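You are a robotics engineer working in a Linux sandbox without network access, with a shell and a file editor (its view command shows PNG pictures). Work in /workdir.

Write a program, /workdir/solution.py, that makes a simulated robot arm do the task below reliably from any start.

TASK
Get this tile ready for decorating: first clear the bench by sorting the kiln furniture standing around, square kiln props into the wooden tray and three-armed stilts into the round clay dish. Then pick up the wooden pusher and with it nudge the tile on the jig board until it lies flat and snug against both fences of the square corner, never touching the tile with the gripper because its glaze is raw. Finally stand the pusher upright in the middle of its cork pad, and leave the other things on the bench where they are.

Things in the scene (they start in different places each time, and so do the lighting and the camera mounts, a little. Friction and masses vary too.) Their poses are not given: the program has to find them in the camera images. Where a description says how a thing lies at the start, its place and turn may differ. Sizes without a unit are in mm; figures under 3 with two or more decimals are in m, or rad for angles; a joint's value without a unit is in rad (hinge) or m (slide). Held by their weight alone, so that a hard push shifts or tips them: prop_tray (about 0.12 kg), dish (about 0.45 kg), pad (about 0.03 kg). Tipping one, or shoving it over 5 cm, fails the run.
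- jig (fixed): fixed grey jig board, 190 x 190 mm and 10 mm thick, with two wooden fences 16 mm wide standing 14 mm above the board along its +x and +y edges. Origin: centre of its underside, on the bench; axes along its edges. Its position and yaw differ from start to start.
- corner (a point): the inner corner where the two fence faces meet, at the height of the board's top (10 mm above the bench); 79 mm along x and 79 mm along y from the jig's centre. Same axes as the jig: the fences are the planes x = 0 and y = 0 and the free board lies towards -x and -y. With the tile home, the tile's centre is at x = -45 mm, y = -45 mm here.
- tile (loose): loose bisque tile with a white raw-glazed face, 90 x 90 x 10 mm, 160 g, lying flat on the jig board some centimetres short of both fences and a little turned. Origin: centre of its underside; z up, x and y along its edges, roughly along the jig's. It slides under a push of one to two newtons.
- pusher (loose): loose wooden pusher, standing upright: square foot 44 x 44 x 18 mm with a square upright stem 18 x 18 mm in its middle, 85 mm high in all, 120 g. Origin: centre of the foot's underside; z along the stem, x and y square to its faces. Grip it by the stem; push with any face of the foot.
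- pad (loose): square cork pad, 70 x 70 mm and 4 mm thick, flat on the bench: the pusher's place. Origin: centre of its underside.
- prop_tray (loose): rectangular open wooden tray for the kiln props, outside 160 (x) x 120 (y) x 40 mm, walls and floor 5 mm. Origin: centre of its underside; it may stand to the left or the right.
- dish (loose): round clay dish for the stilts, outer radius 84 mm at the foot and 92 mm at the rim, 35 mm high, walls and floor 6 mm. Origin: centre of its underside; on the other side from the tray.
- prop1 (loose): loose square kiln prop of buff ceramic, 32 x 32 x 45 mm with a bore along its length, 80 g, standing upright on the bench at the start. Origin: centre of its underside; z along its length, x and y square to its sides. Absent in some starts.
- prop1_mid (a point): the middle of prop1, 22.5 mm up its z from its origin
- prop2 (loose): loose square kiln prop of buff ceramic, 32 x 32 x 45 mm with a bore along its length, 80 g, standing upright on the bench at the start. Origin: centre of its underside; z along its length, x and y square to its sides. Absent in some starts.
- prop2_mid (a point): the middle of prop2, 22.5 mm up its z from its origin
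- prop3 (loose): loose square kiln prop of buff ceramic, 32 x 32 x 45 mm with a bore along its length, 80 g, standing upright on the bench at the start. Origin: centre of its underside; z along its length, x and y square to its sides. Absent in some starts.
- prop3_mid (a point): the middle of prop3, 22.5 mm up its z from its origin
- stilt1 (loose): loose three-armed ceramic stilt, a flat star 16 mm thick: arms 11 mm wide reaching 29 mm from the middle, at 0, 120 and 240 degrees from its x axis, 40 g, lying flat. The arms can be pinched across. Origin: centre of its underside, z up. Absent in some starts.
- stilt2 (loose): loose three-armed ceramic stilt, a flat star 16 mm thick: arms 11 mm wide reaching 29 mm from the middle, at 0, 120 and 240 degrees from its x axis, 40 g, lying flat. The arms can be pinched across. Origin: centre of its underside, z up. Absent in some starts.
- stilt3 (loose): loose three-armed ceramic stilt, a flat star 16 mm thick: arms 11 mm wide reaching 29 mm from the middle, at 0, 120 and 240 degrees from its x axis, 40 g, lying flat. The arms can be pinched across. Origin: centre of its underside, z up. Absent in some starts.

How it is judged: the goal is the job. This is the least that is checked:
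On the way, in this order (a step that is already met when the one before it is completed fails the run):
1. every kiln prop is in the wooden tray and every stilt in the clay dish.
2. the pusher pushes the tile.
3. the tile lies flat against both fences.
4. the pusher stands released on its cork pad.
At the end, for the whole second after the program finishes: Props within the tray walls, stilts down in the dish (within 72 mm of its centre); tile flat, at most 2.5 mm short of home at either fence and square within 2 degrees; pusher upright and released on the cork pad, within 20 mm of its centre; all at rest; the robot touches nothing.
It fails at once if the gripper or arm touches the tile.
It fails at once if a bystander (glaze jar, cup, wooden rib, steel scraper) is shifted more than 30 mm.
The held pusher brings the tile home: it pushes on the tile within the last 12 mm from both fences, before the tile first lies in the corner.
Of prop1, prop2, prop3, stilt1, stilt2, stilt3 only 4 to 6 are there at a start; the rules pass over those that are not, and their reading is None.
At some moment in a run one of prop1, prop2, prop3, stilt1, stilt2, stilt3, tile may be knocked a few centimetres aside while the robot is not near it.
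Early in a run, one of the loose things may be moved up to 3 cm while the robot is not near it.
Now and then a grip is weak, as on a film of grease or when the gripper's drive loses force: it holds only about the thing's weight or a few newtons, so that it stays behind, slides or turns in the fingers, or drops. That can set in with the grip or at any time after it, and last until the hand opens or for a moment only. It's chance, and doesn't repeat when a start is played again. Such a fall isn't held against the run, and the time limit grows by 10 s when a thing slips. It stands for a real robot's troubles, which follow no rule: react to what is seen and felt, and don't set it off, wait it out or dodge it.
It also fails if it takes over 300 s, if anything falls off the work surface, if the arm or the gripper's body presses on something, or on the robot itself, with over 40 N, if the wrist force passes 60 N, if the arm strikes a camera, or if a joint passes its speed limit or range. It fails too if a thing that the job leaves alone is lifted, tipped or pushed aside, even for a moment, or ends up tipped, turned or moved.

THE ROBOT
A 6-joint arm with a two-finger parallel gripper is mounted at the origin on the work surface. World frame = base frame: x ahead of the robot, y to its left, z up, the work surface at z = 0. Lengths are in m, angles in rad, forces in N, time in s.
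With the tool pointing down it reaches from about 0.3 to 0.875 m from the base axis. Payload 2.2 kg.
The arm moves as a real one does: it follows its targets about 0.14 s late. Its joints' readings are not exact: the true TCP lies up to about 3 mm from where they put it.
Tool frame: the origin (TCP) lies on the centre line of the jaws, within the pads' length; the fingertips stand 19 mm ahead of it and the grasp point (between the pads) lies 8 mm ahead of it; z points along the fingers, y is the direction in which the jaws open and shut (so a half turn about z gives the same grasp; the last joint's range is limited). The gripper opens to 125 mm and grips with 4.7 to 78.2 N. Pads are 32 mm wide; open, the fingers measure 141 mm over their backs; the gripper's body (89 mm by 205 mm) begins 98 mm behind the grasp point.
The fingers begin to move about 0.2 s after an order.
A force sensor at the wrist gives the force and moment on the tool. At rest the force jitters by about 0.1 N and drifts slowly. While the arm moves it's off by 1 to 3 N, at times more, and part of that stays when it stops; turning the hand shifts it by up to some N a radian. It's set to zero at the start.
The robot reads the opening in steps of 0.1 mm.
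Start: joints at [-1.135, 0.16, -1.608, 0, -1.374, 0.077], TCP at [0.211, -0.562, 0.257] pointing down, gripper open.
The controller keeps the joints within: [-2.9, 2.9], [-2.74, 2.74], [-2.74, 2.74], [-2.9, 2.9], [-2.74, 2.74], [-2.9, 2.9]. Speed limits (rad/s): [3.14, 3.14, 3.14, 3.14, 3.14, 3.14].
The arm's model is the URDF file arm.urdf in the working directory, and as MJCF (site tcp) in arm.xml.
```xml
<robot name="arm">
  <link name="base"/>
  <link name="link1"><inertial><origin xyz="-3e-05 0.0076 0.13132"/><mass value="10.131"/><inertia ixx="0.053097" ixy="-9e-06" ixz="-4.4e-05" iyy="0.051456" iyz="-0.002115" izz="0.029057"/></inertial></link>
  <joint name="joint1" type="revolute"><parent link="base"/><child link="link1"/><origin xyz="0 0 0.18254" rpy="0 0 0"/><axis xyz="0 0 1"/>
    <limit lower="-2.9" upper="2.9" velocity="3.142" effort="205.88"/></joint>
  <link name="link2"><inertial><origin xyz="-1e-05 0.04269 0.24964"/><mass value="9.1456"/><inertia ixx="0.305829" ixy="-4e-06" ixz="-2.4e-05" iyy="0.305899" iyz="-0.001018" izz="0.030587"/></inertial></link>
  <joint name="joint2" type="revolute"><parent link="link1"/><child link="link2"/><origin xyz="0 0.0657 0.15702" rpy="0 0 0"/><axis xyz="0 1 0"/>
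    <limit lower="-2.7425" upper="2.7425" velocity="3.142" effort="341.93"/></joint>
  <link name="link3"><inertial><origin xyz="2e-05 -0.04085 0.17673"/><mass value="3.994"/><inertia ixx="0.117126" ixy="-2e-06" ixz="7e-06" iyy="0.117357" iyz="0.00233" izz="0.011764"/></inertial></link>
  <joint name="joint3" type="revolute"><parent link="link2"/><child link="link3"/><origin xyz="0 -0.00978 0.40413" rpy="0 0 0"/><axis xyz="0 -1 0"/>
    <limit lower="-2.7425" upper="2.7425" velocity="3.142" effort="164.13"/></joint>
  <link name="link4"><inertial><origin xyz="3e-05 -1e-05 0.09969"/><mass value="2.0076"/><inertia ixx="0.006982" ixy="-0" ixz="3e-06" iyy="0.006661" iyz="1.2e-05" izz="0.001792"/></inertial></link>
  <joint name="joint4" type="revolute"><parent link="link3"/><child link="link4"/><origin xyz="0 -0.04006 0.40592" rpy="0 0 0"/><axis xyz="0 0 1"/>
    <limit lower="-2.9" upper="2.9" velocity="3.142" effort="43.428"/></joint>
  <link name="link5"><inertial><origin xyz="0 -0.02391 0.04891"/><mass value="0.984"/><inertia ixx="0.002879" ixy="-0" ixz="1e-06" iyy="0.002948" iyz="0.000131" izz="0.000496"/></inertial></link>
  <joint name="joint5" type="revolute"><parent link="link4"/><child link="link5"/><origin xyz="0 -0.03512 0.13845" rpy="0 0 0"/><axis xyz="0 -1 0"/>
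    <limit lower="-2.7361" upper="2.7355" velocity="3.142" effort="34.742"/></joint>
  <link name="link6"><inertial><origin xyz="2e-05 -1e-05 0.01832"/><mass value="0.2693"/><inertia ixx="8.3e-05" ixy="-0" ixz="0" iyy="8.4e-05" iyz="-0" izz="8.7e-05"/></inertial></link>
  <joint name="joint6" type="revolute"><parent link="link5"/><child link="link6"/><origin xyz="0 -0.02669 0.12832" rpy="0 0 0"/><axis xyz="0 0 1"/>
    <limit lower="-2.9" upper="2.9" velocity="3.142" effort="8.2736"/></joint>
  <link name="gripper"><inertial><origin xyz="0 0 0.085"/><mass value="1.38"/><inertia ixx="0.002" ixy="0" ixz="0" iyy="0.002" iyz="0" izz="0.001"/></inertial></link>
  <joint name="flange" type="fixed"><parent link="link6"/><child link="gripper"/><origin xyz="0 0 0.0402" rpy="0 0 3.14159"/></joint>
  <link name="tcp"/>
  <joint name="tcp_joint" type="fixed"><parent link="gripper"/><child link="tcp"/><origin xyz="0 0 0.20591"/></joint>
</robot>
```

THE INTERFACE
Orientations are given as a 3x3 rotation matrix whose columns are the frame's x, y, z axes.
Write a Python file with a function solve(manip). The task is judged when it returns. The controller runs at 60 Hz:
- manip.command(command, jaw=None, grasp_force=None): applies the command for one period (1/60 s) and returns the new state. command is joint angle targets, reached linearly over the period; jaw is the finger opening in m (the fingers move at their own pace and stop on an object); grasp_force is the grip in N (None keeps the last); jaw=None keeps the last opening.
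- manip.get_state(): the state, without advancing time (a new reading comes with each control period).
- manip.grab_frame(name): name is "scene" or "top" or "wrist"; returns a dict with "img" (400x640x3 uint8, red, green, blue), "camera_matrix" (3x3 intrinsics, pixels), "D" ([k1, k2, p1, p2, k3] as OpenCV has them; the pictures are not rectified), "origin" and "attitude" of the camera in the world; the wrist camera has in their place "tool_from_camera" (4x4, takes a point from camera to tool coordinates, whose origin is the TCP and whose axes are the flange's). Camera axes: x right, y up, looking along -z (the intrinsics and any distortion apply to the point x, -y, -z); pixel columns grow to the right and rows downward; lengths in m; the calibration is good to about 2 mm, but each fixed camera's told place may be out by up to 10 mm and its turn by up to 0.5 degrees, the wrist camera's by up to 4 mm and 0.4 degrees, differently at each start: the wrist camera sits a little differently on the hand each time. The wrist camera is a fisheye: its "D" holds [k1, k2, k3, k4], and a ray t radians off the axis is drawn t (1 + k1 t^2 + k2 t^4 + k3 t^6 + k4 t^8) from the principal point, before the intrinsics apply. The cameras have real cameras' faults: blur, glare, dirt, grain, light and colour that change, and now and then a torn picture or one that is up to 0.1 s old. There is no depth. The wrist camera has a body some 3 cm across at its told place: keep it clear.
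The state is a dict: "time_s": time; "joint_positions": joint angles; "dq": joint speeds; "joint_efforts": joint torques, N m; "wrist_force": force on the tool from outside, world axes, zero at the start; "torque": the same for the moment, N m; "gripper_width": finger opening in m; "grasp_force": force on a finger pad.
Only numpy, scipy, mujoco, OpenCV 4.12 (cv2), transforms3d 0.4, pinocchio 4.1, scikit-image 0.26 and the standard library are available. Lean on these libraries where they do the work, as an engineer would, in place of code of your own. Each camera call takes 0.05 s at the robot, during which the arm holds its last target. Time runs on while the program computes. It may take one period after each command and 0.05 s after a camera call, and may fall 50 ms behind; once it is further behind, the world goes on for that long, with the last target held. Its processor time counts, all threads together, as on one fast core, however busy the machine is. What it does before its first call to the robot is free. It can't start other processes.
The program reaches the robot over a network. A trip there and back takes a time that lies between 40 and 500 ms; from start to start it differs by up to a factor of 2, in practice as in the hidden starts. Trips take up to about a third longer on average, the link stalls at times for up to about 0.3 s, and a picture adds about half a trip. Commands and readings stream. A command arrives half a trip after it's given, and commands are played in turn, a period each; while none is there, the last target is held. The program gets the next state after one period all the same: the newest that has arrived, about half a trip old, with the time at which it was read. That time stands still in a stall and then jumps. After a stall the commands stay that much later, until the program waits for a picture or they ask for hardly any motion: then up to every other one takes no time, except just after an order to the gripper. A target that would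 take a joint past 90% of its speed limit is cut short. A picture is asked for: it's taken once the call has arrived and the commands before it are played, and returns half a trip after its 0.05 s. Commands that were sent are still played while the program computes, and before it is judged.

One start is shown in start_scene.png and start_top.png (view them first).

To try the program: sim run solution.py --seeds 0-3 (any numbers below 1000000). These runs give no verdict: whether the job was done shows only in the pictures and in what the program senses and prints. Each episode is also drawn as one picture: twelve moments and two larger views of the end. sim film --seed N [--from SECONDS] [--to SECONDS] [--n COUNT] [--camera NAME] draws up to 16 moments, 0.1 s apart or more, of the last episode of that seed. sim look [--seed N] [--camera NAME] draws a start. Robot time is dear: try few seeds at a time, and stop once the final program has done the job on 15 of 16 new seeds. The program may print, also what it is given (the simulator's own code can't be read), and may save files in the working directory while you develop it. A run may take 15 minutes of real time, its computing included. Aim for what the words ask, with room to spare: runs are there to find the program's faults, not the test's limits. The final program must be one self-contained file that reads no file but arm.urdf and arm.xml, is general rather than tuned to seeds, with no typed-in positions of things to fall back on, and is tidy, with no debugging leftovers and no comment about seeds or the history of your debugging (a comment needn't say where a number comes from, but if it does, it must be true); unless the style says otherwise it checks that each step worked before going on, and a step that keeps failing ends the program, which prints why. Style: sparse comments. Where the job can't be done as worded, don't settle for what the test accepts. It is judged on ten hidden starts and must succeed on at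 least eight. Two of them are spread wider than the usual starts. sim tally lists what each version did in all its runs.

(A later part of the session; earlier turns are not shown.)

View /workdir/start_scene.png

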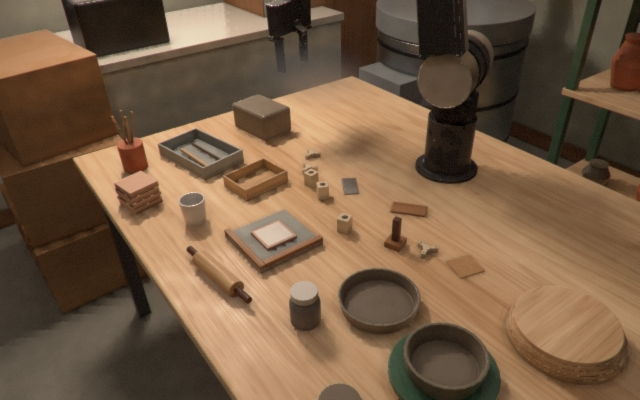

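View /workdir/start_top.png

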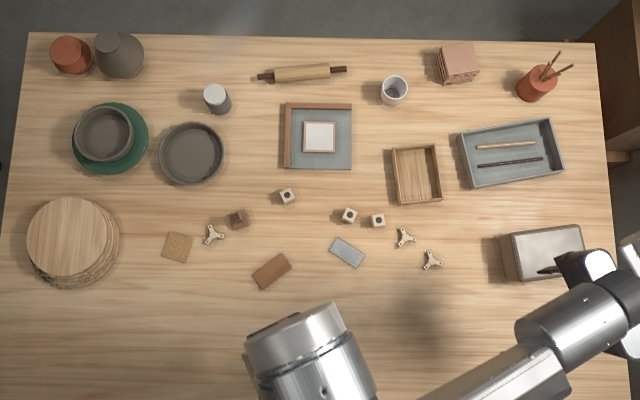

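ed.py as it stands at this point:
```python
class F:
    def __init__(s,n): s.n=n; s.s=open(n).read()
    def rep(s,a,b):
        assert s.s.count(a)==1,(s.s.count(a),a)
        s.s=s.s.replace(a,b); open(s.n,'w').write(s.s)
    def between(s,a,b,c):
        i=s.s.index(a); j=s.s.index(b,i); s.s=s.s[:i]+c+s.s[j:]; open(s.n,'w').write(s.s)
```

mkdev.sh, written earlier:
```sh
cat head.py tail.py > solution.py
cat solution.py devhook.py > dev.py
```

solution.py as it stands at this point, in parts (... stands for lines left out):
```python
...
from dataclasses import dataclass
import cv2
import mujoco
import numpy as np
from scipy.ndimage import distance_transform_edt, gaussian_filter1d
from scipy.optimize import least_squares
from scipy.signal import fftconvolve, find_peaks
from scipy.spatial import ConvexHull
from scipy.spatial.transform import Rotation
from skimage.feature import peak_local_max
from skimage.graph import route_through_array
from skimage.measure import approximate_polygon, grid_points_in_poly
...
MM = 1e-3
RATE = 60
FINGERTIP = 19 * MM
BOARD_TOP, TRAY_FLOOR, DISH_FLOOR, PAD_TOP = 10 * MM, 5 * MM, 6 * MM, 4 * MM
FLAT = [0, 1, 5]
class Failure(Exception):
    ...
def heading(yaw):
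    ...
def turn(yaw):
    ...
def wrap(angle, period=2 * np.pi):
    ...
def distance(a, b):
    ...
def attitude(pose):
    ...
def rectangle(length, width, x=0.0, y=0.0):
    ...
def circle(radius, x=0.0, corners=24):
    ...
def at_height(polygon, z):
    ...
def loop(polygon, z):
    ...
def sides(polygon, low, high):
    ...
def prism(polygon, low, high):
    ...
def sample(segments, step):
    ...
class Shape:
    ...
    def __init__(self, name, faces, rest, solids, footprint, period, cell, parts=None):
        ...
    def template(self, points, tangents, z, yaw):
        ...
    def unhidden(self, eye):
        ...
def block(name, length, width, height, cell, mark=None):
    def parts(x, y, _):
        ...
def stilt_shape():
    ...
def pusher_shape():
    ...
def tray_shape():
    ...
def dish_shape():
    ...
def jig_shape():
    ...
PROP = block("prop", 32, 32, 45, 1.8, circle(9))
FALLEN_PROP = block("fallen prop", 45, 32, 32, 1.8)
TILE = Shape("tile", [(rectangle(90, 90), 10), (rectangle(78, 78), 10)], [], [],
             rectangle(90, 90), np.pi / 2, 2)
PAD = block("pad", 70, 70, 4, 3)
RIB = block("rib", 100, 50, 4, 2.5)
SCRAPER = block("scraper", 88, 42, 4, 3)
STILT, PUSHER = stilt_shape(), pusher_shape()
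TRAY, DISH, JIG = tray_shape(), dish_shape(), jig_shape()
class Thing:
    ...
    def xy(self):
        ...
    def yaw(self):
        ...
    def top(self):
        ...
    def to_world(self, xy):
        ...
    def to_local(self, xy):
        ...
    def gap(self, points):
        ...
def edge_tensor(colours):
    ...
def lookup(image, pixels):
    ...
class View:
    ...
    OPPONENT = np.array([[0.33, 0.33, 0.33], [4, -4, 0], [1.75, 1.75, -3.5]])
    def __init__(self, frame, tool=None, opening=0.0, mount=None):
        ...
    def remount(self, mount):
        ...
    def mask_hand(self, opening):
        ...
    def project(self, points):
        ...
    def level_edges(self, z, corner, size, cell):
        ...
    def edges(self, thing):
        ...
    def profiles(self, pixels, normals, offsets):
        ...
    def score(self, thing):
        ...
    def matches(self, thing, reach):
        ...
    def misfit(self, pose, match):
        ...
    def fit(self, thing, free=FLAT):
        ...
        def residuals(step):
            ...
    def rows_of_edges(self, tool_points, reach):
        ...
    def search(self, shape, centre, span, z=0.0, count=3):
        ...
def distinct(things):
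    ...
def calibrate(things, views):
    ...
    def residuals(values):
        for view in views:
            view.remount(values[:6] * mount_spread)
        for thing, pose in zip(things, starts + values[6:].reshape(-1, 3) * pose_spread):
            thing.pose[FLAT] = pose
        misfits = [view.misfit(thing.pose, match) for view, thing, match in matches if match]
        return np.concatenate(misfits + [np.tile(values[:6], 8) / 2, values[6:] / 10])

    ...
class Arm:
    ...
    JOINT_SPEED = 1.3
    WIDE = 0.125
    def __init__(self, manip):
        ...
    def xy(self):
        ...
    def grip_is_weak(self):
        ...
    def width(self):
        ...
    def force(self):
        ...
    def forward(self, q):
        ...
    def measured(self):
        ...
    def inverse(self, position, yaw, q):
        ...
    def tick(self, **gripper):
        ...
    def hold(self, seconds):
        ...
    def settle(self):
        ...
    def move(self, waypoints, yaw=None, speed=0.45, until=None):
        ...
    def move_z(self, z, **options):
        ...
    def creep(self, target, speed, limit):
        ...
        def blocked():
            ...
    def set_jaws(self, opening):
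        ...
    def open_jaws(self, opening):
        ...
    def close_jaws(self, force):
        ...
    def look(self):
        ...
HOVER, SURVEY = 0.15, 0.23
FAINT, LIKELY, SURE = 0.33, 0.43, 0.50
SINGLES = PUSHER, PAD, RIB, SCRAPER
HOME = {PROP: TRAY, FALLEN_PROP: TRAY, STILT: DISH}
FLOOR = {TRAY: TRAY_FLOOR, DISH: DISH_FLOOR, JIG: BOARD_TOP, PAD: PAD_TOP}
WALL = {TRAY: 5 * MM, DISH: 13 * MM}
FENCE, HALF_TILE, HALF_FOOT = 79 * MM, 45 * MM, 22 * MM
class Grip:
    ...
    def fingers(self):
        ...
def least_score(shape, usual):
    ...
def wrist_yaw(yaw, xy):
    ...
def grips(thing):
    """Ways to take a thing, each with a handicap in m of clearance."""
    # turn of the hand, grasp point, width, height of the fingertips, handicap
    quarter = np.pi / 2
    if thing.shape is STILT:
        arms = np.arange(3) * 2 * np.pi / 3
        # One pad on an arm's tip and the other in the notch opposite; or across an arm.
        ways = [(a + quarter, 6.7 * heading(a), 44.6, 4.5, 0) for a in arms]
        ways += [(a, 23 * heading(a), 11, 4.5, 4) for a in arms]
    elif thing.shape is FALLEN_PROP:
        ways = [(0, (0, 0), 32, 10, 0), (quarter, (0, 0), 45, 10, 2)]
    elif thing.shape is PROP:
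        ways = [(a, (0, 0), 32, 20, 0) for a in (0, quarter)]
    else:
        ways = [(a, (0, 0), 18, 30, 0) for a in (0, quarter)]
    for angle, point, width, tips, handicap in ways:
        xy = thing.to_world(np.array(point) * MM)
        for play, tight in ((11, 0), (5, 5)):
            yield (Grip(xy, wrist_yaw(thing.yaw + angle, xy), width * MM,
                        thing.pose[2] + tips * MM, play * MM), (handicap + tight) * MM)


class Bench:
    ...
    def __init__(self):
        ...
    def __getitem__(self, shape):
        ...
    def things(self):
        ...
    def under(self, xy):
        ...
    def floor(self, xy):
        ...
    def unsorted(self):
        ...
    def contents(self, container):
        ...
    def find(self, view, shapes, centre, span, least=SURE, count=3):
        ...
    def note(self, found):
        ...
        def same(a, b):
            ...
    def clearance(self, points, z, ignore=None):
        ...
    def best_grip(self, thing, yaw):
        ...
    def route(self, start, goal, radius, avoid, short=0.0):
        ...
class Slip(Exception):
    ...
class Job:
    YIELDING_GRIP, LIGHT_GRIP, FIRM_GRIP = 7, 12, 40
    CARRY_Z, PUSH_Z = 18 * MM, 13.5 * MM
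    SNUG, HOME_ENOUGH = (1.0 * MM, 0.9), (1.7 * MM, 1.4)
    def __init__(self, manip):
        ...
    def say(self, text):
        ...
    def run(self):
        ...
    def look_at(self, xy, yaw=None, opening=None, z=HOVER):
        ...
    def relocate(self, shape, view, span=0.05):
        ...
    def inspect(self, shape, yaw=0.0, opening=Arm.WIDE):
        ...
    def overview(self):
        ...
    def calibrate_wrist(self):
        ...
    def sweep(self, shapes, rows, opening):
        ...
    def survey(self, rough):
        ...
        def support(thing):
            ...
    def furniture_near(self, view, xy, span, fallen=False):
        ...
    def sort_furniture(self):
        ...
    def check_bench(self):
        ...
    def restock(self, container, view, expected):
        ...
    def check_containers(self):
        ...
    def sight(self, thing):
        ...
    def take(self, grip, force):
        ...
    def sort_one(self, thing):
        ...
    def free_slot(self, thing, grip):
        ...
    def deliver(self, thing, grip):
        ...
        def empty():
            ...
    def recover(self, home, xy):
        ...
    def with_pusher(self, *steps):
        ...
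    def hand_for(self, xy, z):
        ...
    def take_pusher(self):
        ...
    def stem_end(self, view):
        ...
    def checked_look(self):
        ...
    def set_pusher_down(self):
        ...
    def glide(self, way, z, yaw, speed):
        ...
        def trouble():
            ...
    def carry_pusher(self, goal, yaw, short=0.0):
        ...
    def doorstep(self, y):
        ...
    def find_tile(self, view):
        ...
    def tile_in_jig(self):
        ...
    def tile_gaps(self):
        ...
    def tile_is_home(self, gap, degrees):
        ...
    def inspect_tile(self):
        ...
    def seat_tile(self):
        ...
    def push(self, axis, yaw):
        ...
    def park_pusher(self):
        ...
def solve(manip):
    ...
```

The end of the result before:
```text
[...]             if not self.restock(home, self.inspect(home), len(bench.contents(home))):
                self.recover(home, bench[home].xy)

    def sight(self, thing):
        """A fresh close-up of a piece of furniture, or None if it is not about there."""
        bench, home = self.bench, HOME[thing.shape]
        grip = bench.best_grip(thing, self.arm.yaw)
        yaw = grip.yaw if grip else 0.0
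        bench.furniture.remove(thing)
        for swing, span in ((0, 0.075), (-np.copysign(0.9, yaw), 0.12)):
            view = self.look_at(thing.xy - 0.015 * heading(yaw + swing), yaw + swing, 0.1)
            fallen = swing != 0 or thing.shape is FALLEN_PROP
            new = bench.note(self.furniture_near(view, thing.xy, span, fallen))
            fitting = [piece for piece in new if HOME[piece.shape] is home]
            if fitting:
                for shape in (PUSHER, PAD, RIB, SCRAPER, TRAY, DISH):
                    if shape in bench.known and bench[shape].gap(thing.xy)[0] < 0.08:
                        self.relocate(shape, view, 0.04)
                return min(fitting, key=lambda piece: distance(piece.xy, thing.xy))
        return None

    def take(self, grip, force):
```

```bash
cd /workdir; python - <<'E'
from ed import F
t=F('tail.py')
t.rep("[np.tile(values[:6], 8) / 2, values[6:] / 10]","") if False else None
h=F('head.py'); h.rep("[np.tile(values[:6], 8) / 2, values[6:] / 10]","[np.tile(values[:6], 8) / 2, values[6:] / 10]")
h.rep("        return np.concatenate(misfits + [np.tile","        # The prior comes in small shares, so that the robust loss does not discount it.\n        return np.concatenate(misfits + [np.tile")
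t.rep('''    # turn of the hand, grasp point, width, height of the fingertips, handicap
    quarter = np.pi / 2
''','''    quarter = np.pi / 2
''')
E
sh mkdev.sh; time sim run solution.py --seeds 100-103
```

```text
seed 100: ran (129.34 s, 5.55 s of it while the program computed)
  peaks (forces smoothed over 0.04 s; joint_speed as a share of its limit): {'wrist_N': 7.91, 'joint_speed': 0.45}
  printed:
    [ 22.8 s] seen: jig, tray, dish, tile, pusher, pad, rib, scraper, stilt, prop, stilt, stilt
    [ 36.7 s] the stilt is in the dish
    [ 47.8 s] the stilt is in the dish
    [ 58.7 s] the stilt is in the dish
    [ 71.7 s] the prop is in the tray
    [ 84.5 s] the bench is clear: 1 in the tray, 3 in the dish
    [ 96.1 s] tile: 5.2 and 16.9 mm short of the fences, turned 5.8 degrees
    [101.6 s] tile: 1.0 and 17.7 mm short of the fences, turned 0.1 degrees
    [107.4 s] tile: 1.3 and 0.6 mm short of the fences, turned 0.3 degrees
    [112.8 s] tile: 0.8 and 0.1 mm short of the fences, turned 0.1 degrees
    [121.8 s] the pusher stands 0.5 mm from the middle of its pad
    [128.0 s] tile: 0.7 and 0.2 mm short of the fences, turned 0.1 degrees
    [128.0 s] done: furniture sorted, tile home, pusher on its pad
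seed 101: ran (150.11 s, 6.07 s of it while the program computed)
  peaks (forces smoothed over 0.04 s; joint_speed as a share of its limit): {'wrist_N': 13.59, 'joint_speed': 0.47}
  printed:
    [ 22.0 s] seen: jig, tray, dish, tile, pusher, pad, rib, scraper, stilt, stilt, prop, prop, prop
    [ 35.7 s] the stilt is in the dish
    [ 46.1 s] the stilt is in the dish
    [ 59.5 s] the prop is in the tray
    [ 70.8 s] the prop is in the tray
    [ 85.1 s] the prop is in the tray
    [ 97.3 s] the bench is clear: 3 in the tray, 2 in the dish
    [108.2 s] the pusher slipped or met something; taking it anew
    [117.2 s] tile: 43.8 and 27.7 mm short of the fences, turned -3.9 degrees
    [123.6 s] tile: 0.8 and 26.5 mm short of the fences, turned 0.1 degrees
    [129.2 s] tile: 2.0 and 0.3 mm short of the fences, turned 0.2 degrees
    [134.8 s] tile: 0.8 and -0.1 mm short of the fences, turned 0.0 degrees
    [143.1 s] the pusher stands 0.2 mm from the middle of its pad
    [148.7 s] tile: 0.3 and 0.2 mm short of the fences, turned 0.1 degrees
    [148.7 s] done: furniture sorted, tile home, pusher on its pad
seed 102: ran (156.9 s, 6.24 s of it while the program computed)
  peaks (forces smoothed over 0.04 s; joint_speed as a share of its limit): {'wrist_N': 7.36, 'joint_speed': 0.41}
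  printed:
    [ 22.3 s] seen: jig, tray, dish, tile, pusher, pad, rib, scraper, stilt, stilt, prop, prop, prop, stilt
    [ 36.8 s] the prop is in the tray
    [ 49.0 s] the stilt is in the dish
    [ 61.3 s] the prop is in the tray
    [ 73.6 s] the stilt is in the dish
    [ 85.2 s] the prop is in the tray
    [ 96.6 s] the stilt is in the dish
    [111.6 s] the bench is clear: 3 in the tray, 3 in the dish
    [123.9 s] tile: 33.7 and 39.5 mm short of the fences, turned 1.9 degrees
    [130.0 s] tile: 0.8 and 39.8 mm short of the fences, turned -0.1 degrees
    [136.5 s] tile: 1.4 and 0.3 mm short of the fences, turned -0.1 degrees
    [141.9 s] tile: 0.6 and 0.2 mm short of the fences, turned -0.1 degrees
    [148.8 s] the pusher stands 0.3 mm from the middle of its pad
    [155.5 s] tile: 0.0 and 0.1 mm short of the fences, turned -0.1 degrees
    [155.5 s] done: furniture sorted, tile home, pusher on its pad
seed 103: ran (132.09 s, 5.72 s of it while the program computed)
  peaks (forces smoothed over 0.04 s; joint_speed as a share of its limit): {'wrist_N': 7.65, 'joint_speed': 0.41}
  printed:
    [ 22.1 s] seen: jig, tray, dish, tile, pusher, pad, rib, scraper, stilt, prop, prop, prop
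    [ 36.3 s] the prop is in the tray
    [ 47.3 s] the prop is in the tray
    [ 58.4 s] the prop is in the tray
    [ 72.3 s] the stilt is in the dish
    [ 85.0 s] the bench is clear: 3 in the tray, 1 in the dish
    [ 96.1 s] tile: 30.2 and 48.1 mm short of the fences, turned 4.7 degrees
    [102.9 s] tile: 1.0 and 49.4 mm short of the fences, turned 0.0 degrees
    [109.7 s] tile: 1.3 and 0.1 mm short of the fences, turned -0.1 degrees
    [115.7 s] tile: 0.9 and 0.4 mm short of the fences, turned -0.0 degrees
    [124.6 s] the pusher stands 0.5 mm from the middle of its pad
    [130.7 s] tile: 0.4 and 0.1 mm short of the fences, turned 0.1 degrees
    [130.7 s] done: furniture sorted, tile home, pusher on its pad
seed 100 drawn, picture: /workdir/pics/film_31_100.png
seed 101 drawn, picture: /workdir/pics/film_31_101.png
seed 102 drawn, picture: /workdir/pics/film_31_102.png
seed 103 drawn, picture: /workdir/pics/film_31_103.png
4 run

real	1m56.489s
user	0m0.022s
sys	0m0.004s
```

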